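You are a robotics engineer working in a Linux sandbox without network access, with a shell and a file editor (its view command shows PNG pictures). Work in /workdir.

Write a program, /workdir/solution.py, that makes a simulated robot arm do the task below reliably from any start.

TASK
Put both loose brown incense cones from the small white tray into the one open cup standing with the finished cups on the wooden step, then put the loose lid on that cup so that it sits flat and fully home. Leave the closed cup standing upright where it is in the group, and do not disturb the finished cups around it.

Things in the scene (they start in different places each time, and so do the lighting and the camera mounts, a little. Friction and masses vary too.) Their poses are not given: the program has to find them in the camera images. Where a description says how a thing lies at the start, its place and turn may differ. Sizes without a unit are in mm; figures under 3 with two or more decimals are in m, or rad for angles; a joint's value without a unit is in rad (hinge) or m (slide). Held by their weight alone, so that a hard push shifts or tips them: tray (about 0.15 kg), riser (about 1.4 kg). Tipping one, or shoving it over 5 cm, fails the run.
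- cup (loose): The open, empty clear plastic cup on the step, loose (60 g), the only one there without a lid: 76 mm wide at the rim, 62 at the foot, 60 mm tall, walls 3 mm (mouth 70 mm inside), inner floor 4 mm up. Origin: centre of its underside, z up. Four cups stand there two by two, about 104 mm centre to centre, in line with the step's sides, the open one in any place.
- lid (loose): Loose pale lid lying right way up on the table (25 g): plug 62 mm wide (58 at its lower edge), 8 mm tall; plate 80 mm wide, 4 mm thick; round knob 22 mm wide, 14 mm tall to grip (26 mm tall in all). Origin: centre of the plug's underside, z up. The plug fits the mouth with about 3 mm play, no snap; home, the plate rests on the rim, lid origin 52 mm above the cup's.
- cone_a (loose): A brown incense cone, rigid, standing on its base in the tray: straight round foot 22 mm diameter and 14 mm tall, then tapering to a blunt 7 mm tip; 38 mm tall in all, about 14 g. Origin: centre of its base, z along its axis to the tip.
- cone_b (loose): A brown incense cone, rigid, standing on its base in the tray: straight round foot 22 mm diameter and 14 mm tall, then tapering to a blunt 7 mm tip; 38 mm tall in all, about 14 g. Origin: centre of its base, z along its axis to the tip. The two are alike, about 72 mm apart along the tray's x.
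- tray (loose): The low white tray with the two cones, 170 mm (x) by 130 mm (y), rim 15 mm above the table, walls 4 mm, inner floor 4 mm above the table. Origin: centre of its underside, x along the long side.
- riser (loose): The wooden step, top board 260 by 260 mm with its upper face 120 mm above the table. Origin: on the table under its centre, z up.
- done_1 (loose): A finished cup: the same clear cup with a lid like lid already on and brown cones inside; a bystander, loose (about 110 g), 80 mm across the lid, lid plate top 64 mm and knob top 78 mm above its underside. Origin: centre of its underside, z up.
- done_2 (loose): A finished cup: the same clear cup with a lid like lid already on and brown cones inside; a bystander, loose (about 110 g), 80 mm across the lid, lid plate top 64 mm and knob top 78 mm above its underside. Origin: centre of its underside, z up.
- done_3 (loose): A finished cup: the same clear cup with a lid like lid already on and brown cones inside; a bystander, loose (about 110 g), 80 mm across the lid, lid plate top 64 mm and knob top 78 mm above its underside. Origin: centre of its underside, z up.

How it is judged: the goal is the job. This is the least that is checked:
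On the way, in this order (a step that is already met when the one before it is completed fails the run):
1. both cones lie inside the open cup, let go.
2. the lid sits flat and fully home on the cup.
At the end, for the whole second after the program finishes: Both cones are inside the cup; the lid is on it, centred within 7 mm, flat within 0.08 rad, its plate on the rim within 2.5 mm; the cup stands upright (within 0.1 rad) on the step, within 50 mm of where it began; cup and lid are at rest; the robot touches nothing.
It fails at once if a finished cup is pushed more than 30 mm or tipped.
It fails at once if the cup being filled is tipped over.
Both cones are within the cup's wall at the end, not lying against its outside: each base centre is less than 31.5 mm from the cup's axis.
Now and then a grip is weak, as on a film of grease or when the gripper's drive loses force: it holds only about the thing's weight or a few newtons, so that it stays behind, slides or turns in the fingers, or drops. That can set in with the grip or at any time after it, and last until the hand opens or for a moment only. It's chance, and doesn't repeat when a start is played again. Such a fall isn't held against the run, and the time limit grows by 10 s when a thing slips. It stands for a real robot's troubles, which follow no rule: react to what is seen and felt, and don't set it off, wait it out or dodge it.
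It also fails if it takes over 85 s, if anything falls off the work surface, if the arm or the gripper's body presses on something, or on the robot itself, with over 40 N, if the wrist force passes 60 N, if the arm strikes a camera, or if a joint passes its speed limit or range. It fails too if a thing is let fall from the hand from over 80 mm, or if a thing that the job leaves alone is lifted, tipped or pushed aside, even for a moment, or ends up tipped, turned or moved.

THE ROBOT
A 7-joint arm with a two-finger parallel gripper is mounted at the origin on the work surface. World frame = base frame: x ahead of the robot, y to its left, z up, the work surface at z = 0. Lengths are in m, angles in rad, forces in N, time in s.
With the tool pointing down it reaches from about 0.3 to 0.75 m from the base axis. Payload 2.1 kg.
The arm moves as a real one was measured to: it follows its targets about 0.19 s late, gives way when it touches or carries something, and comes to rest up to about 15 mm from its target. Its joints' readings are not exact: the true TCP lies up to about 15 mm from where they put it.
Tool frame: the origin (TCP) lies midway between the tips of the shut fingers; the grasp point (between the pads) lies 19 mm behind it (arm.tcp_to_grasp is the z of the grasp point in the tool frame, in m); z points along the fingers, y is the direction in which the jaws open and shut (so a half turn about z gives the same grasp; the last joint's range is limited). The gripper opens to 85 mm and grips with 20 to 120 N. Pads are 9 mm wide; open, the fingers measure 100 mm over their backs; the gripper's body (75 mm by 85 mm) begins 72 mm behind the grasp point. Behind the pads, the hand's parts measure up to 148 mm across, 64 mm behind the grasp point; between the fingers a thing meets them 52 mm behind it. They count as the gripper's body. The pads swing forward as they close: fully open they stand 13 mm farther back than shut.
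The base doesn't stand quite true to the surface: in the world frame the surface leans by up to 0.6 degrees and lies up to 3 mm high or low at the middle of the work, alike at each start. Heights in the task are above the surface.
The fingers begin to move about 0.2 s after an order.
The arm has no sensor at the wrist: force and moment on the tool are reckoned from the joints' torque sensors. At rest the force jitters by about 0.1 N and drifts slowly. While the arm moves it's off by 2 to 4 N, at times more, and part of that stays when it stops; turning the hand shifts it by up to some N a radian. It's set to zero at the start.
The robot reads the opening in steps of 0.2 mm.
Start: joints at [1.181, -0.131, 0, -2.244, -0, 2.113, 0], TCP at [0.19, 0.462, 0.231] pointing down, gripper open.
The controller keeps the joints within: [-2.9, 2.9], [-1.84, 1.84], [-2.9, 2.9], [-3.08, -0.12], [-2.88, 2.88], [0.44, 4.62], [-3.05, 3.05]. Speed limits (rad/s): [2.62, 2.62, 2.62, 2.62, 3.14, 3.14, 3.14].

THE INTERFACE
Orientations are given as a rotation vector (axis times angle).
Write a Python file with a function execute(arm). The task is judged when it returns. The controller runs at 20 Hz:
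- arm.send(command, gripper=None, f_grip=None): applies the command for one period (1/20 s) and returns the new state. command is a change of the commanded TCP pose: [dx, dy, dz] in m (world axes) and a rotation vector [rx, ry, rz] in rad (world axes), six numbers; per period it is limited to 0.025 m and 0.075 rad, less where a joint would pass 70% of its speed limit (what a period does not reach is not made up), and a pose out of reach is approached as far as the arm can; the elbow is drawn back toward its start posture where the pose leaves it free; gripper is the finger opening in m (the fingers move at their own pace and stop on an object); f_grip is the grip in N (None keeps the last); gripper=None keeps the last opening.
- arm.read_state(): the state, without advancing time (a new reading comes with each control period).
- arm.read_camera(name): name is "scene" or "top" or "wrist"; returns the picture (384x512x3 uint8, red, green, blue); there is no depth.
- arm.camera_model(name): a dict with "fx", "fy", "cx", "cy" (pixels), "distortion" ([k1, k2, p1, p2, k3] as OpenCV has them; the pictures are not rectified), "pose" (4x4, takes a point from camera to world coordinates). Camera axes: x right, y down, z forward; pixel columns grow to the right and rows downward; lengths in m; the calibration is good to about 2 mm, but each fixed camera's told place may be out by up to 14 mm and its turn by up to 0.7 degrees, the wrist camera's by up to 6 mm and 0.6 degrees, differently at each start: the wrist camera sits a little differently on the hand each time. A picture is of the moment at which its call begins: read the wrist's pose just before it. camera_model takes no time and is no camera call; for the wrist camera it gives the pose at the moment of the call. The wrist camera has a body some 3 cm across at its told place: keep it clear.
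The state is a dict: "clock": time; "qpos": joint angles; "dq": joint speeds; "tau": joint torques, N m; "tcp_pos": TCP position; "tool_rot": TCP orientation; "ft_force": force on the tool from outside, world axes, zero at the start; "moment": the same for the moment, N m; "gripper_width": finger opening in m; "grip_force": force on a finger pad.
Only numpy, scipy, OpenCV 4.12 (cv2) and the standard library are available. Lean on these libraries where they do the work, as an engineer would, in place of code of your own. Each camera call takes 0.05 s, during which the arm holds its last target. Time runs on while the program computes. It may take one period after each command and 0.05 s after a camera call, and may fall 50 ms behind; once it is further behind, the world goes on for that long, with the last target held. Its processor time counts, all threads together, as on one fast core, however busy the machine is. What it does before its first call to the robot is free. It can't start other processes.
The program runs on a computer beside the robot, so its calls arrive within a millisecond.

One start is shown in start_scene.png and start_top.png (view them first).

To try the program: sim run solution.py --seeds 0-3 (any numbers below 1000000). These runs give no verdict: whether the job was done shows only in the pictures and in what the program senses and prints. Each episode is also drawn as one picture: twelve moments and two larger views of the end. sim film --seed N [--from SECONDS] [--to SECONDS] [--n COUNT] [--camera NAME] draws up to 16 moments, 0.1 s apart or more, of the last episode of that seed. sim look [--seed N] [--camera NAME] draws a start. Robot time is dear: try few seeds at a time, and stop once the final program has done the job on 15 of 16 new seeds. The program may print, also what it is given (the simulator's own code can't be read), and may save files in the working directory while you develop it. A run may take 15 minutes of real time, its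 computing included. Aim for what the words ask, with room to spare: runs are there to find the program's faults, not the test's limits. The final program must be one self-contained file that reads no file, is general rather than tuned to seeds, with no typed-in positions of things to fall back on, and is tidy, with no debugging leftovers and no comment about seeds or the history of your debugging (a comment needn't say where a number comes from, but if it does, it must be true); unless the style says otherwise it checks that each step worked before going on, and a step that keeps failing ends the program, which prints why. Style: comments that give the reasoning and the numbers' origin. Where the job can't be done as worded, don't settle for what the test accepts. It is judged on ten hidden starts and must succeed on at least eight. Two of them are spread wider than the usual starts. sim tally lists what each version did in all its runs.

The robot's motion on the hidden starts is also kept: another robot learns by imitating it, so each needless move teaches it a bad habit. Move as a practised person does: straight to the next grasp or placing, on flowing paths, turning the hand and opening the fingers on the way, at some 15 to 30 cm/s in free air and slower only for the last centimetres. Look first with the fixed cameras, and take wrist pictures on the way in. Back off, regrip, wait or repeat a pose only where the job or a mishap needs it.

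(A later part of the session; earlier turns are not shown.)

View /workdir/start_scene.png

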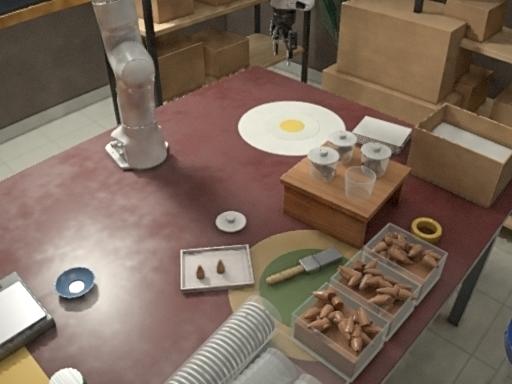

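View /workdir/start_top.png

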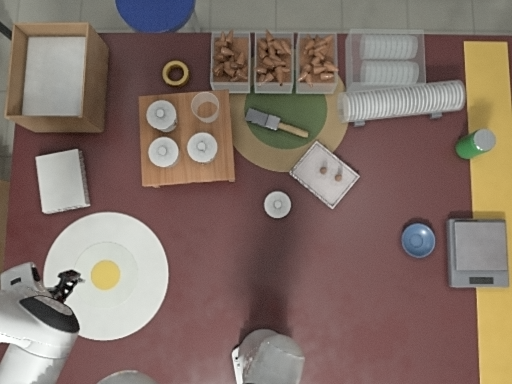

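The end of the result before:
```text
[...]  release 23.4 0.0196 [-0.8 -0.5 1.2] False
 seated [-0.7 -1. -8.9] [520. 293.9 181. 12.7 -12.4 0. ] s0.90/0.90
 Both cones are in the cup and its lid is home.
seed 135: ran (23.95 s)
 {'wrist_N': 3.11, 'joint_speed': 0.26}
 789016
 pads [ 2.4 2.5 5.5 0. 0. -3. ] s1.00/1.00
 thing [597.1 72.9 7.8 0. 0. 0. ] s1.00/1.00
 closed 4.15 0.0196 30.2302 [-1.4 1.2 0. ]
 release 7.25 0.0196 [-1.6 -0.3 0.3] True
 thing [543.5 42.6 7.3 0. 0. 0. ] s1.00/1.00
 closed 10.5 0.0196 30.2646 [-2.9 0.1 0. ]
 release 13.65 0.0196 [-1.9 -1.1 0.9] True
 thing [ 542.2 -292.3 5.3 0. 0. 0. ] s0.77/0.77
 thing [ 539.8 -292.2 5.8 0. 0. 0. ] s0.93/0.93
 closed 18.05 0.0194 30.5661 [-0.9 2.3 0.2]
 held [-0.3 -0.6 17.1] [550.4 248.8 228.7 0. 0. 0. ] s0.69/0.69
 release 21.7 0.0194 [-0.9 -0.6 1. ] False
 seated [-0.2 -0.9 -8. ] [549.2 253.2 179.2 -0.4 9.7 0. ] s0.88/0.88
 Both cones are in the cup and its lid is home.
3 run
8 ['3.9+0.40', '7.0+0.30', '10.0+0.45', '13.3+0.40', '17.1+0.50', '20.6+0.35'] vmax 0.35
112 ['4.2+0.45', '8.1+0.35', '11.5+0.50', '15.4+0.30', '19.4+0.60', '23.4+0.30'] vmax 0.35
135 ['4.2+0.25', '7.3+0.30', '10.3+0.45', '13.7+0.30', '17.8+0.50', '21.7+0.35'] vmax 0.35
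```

```bash
cd /workdir && python3 -m py_compile solution.py && grep -n 'debug\|seed' solution.py; python3 - <<'E'
import ast,collections,re
src=open('solution.py').read(); t=ast.parse(src)
words=collections.Counter(re.findall(r'[A-Za-z_]\w*',src))
defs=set()
for n in ast.walk(t):
    if isinstance(n,(ast.FunctionDef,ast.ClassDef)): defs.add(n.name)
    if isinstance(n,ast.Name) and isinstance(n.ctx,ast.Store): defs.add(n.id)
    if isinstance(n,ast.Attribute) and isinstance(n.ctx,ast.Store): defs.add(n.attr)
print([d for d in defs if words[d]<2])
for f in ast.walk(t):
    if isinstance(f,ast.FunctionDef):
        st={n.id for n in ast.walk(f) if isinstance(n,ast.Name) and isinstance(n.ctx,ast.Store)}|{a.arg for a in f.args.args}
        ld={n.id for n in ast.walk(f) if isinstance(n,ast.Name) and isinstance(n.ctx,ast.Load)}
        if st-ld-{'_','self'}: print(f.name,st-ld)
print(max(map(len,src.splitlines())),len(src.splitlines()))
E
sim run solution.py --seeds 200-207
```

```text
['execute']
pale_edge {'on'}
dark_edge {'on'}
wood_edge {'on'}
any_edge {'on'}
measure_tray {'position'}
122 1066
seed 200: ran (24.45 s, 0.05 s of it while the program computed)
  peaks (forces smoothed over 0.04 s; joint_speed as a share of its limit): {'wrist_N': 3.43, 'joint_speed': 0.26}
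  printed:
    Both cones are in the cup and its lid is home.
seed 201: ran (26.2 s)
  peaks (forces smoothed over 0.04 s; joint_speed as a share of its limit): {'wrist_N': 4.96, 'joint_speed': 0.3}
  printed:
    Both cones are in the cup and its lid is home.
seed 202: ran (26.72 s, 0.07 s of it while the program computed)
  peaks (forces smoothed over 0.04 s; joint_speed as a share of its limit): {'wrist_N': 3.57, 'joint_speed': 0.26}
  printed:
    Both cones are in the cup and its lid is home.
seed 203: ran (28.06 s, 0.06 s of it while the program computed)
  peaks (forces smoothed over 0.04 s; joint_speed as a share of its limit): {'wrist_N': 4.07, 'joint_speed': 0.34}
  printed:
    19.3 s, lid: it slipped out of the fingers
    Both cones are in the cup and its lid is home.
seed 204: ran (23.96 s, 0.06 s of it while the program computed)
  peaks (forces smoothed over 0.04 s; joint_speed as a share of its limit): {'wrist_N': 3.96, 'joint_speed': 0.31}
  printed:
    Both cones are in the cup and its lid is home.
seed 205: ran (26.8 s)
  peaks (forces smoothed over 0.04 s; joint_speed as a share of its limit): {'wrist_N': 4.45, 'joint_speed': 0.3}
  printed:
    Both cones are in the cup and its lid is home.
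seed 206: ran (25.5 s)
  peaks (forces smoothed over 0.04 s; joint_speed as a share of its limit): {'wrist_N': 3.99, 'joint_speed': 0.3}
  printed:
    Both cones are in the cup and its lid is home.
seed 207: ran (24.25 s)
  peaks (forces smoothed over 0.04 s; joint_speed as a share of its limit): {'wrist_N': 3.7, 'joint_speed': 0.28}
  printed:
    Both cones are in the cup and its lid is home.
seed 200 drawn, picture: /workdir/pics/film_118_200.png
seed 201 drawn, picture: /workdir/pics/film_118_201.png
seed 202 drawn, picture: /workdir/pics/film_118_202.png
seed 203 drawn, picture: /workdir/pics/film_118_203.png
seed 204 drawn, picture: /workdir/pics/film_118_204.png
seed 205 drawn, picture: /workdir/pics/film_118_205.png
seed 206 drawn, picture: /workdir/pics/film_118_206.png
seed 207 drawn, picture: /workdir/pics/film_118_207.png
8 run
```

View /workdir/pics/film_118_203.png

```bash
cd /workdir && sim run solution.py --seeds 208-215 | grep -v drawn; sim tally | tail -3; wc -l solution.py; ls pics | tail -12
```

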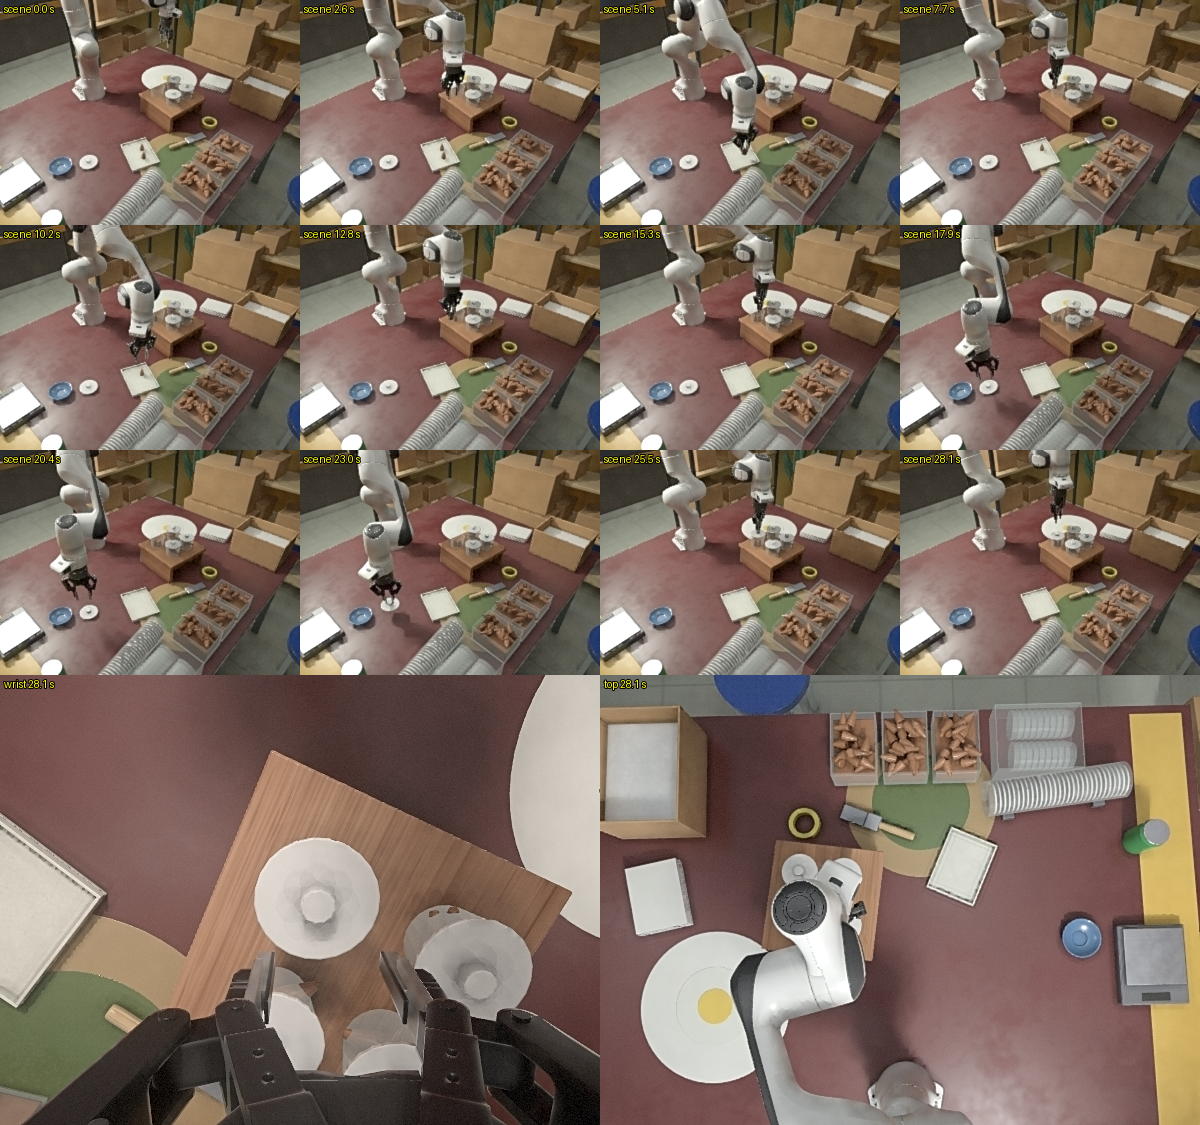

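```text
seed 208: ran (26.05 s)
  peaks (forces smoothed over 0.04 s; joint_speed as a share of its limit): {'wrist_N': 4.14, 'joint_speed': 0.29}
  printed:
    Both cones are in the cup and its lid is home.
seed 209: ran (25.95 s)
  peaks (forces smoothed over 0.04 s; joint_speed as a share of its limit): {'wrist_N': 3.77, 'joint_speed': 0.28}
  printed:
    Both cones are in the cup and its lid is home.
seed 210: ran (27.6 s)
  peaks (forces smoothed over 0.04 s; joint_speed as a share of its limit): {'wrist_N': 3.83, 'joint_speed': 0.31}
  printed:
    Both cones are in the cup and its lid is home.
seed 211: ran (29.6 s)
  peaks (forces smoothed over 0.04 s; joint_speed as a share of its limit): {'wrist_N': 4.99, 'joint_speed': 0.36}
  printed:
    Both cones are in the cup and its lid is home.
seed 212: ran (27.0 s)
  peaks (forces smoothed over 0.04 s; joint_speed as a share of its limit): {'wrist_N': 4.24, 'joint_speed': 0.28}
  printed:
    Both cones are in the cup and its lid is home.
seed 213: ran (27.1 s)
  peaks (forces smoothed over 0.04 s; joint_speed as a share of its limit): {'wrist_N': 5.29, 'joint_speed': 0.31}
  printed:
    Both cones are in the cup and its lid is home.
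seed 214: ran (25.3 s, 0.05 s of it while the program computed)
  peaks (forces smoothed over 0.04 s; joint_speed as a share of its limit): {'wrist_N': 3.87, 'joint_speed': 0.3}
  printed:
    Both cones are in the cup and its lid is home.
seed 215: ran (25.75 s)
  peaks (forces smoothed over 0.04 s; joint_speed as a share of its limit): {'wrist_N': 4.84, 'joint_speed': 0.29}
  printed:
    Both cones are in the cup and its lid is home.
8 run
version 12, dev.py: 3 runs, on seeds 8,112,135; peak wrist force 4 N, highest fall 17 mm, largest shift of a thing to be left alone 0 mm
version 13, dev.py: 3 runs, on seeds 8,112,135; peak wrist force 4 N, highest fall 19 mm, largest shift of a thing to be left alone 0 mm
version 14, solution.py as it stands: 16 runs, on seeds 200-215; peak wrist force 5 N, highest fall 19 mm, largest shift of a thing to be left alone 1 mm
1066 solution.py
film_59_12.png
film_59_13.png
film_59_14.png
film_59_15.png
film_59_6.png
look_1.png
m_scene0.png
m_scene1.png
m_top0.png
m_top1.png
w0.png
w13.png
```

```bash
cd /workdir && python3 - <<'E'
import cv2,glob,numpy as np
for k,rng in enumerate((range(200,208),range(208,216))):
    T=[]
    for s in rng:
        im=cv2.imread(sorted(glob.glob(f'pics/film_*_{s}.png'))[-1])[675:]
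        im=cv2.resize(im,(900,338),interpolation=cv2.INTER_AREA); cv2.putText(im,str(s),(5,40),0,.8,(0,255,255),2); T.append(im)
    cv2.imwrite(f'pics/end{k}.png',np.vstack([np.hstack(T[i:i+2]) for i in range(0,8,2)]))
E
```

View /workdir/pics/end0.png

View /workdir/pics/end1.png

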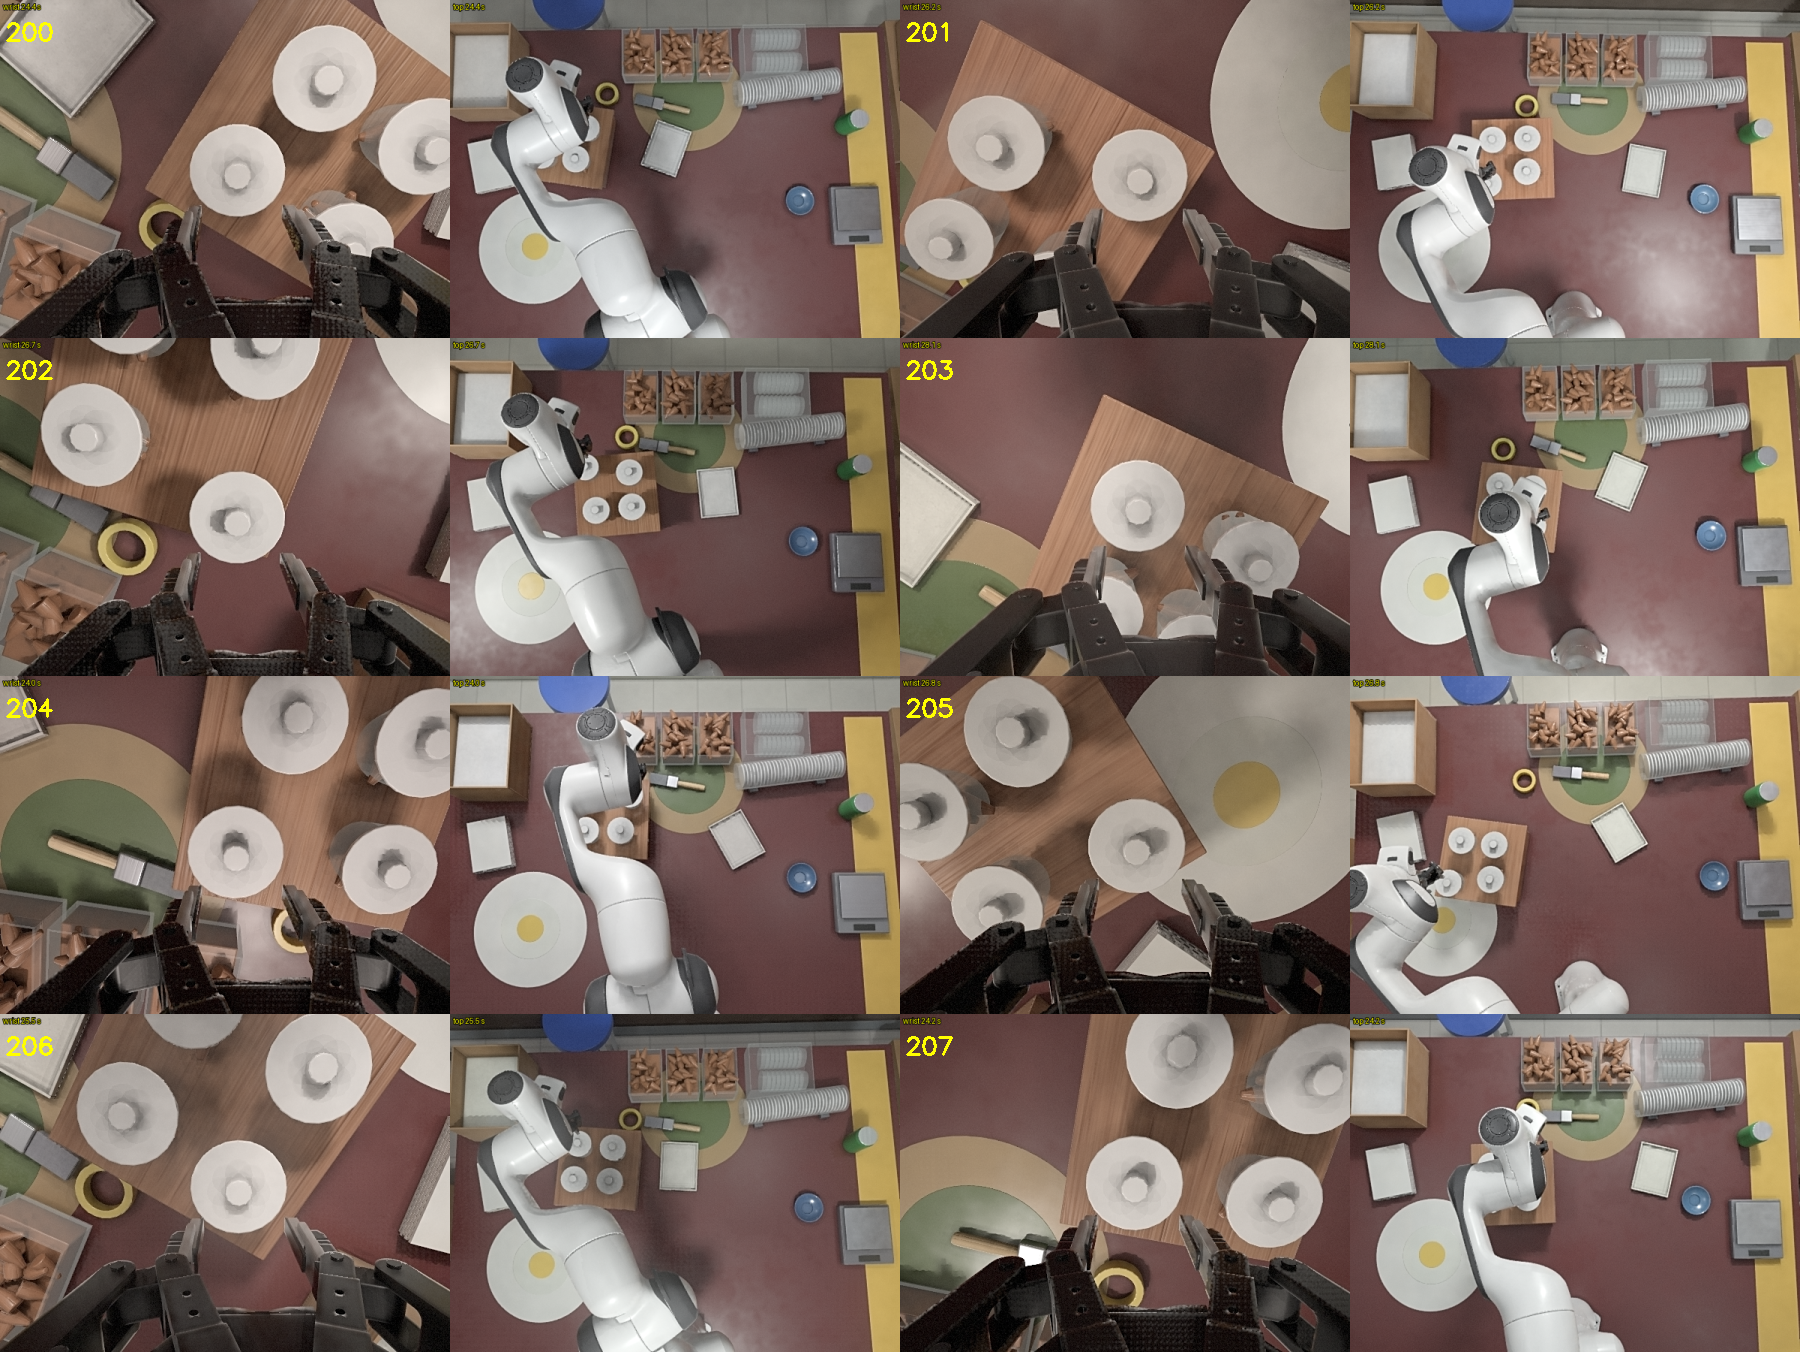

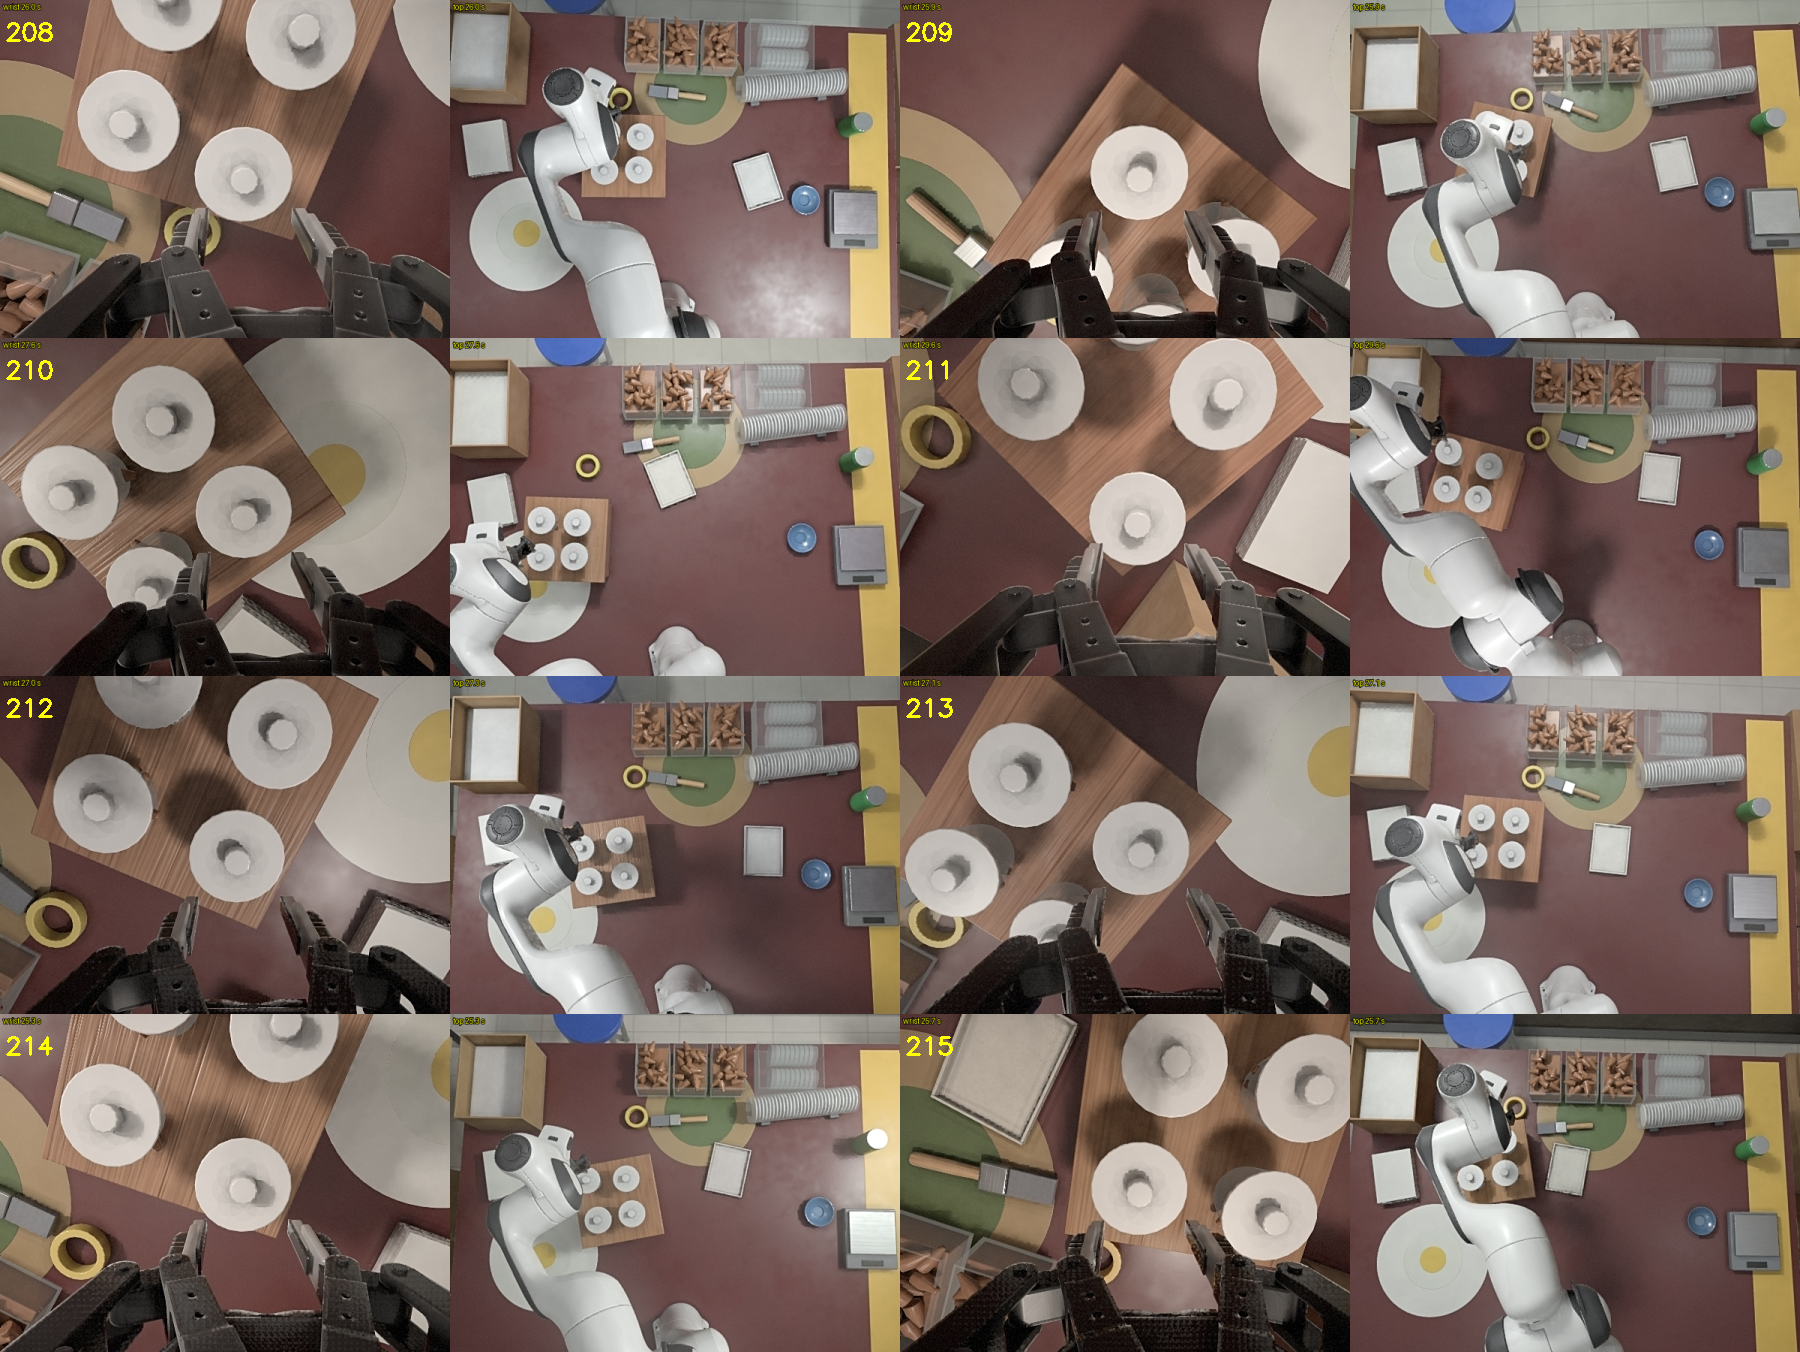

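```bash
cd /workdir && sim film --seed 204 --from 12.5 --to 15.5 --n 8 --camera wrist; sim film --seed 211 --from 16 --to 20 --n 8 --camera wrist; python3 - <<'E'
import glob,os,cv2,numpy as np
f=sorted(glob.glob('pics/*.png'),key=os.path.getmtime)[-2:]
I=[cv2.imread(x) for x in f]; print([i.shape for i in I]); cv2.imwrite('pics/a.png',np.vstack(I))
E
```

View /workdir/pics/a.png

```text
picture: /workdir/pics/part_0_204.png
picture: /workdir/pics/part_1_211.png
[(900, 1200, 3), (900, 1200, 3)]
```

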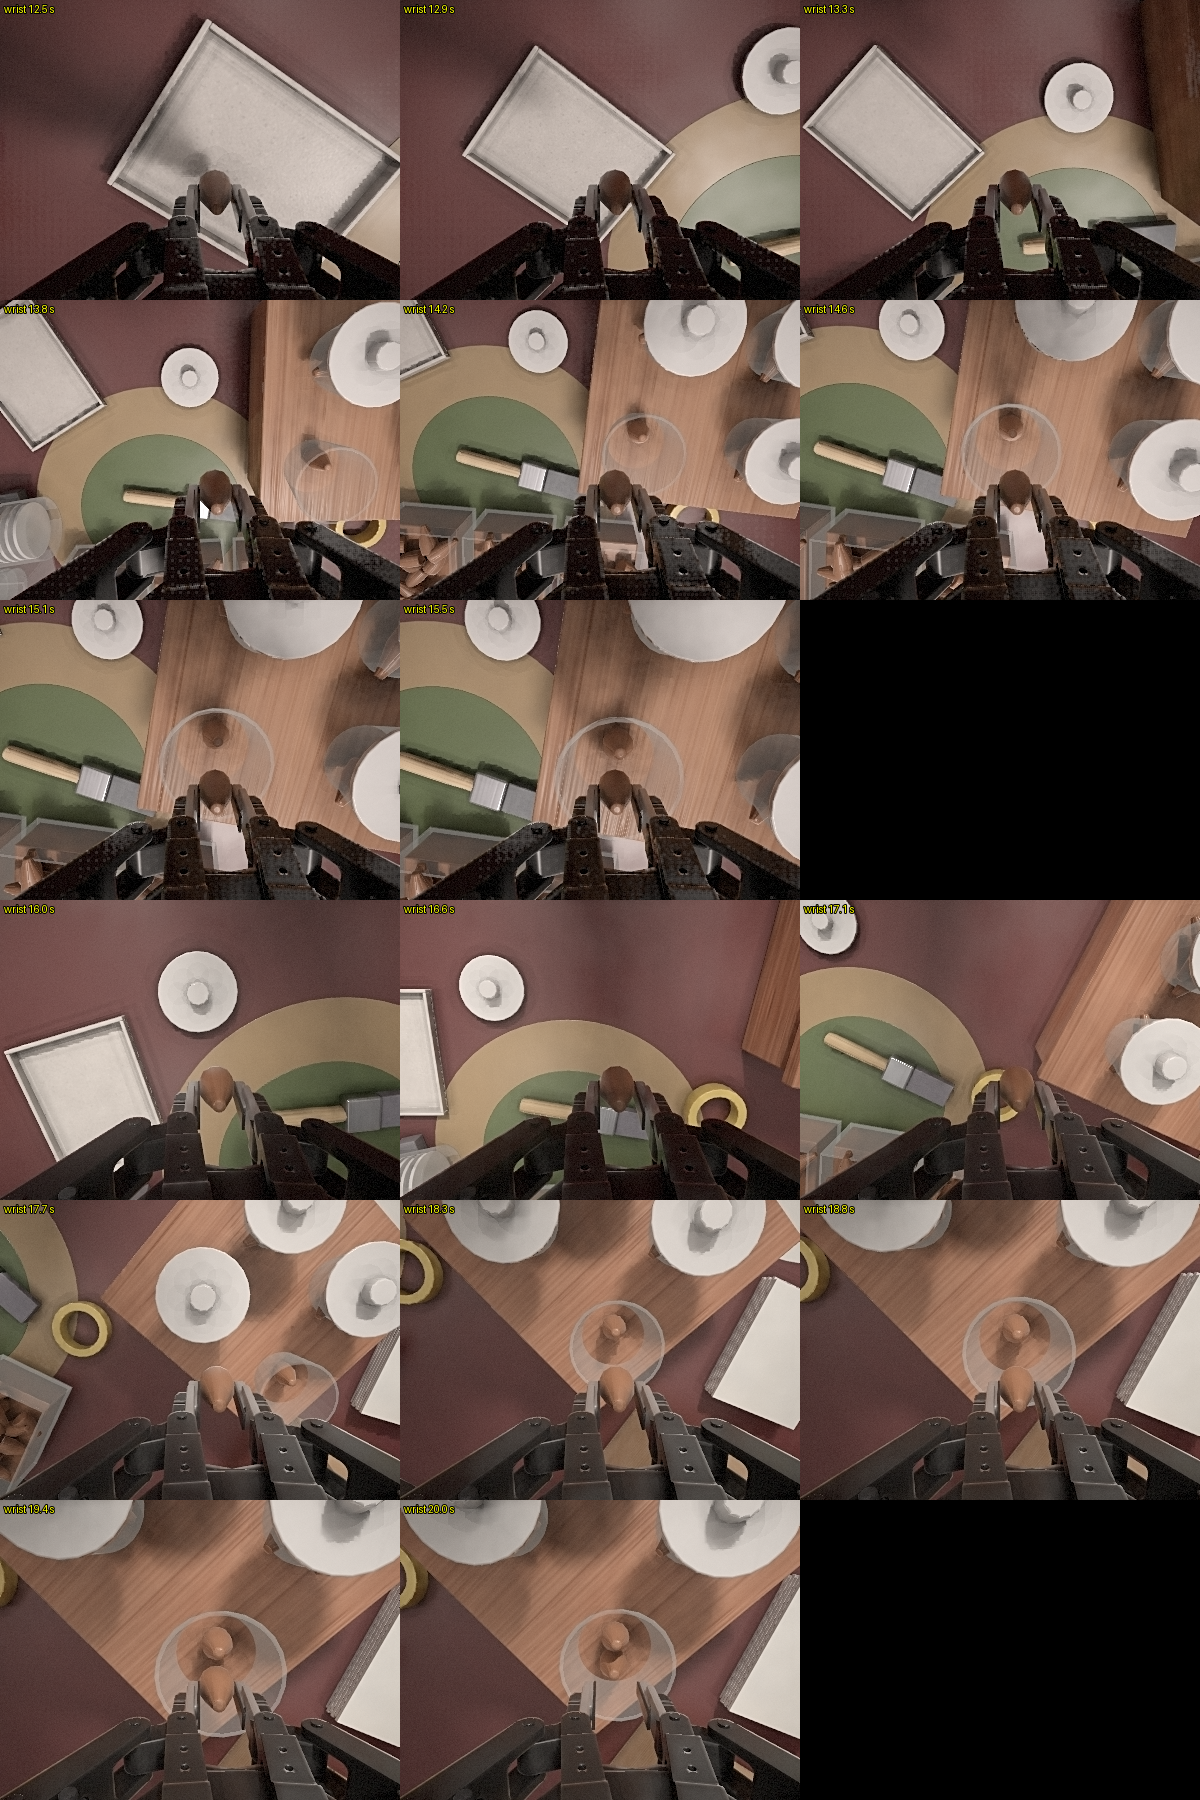

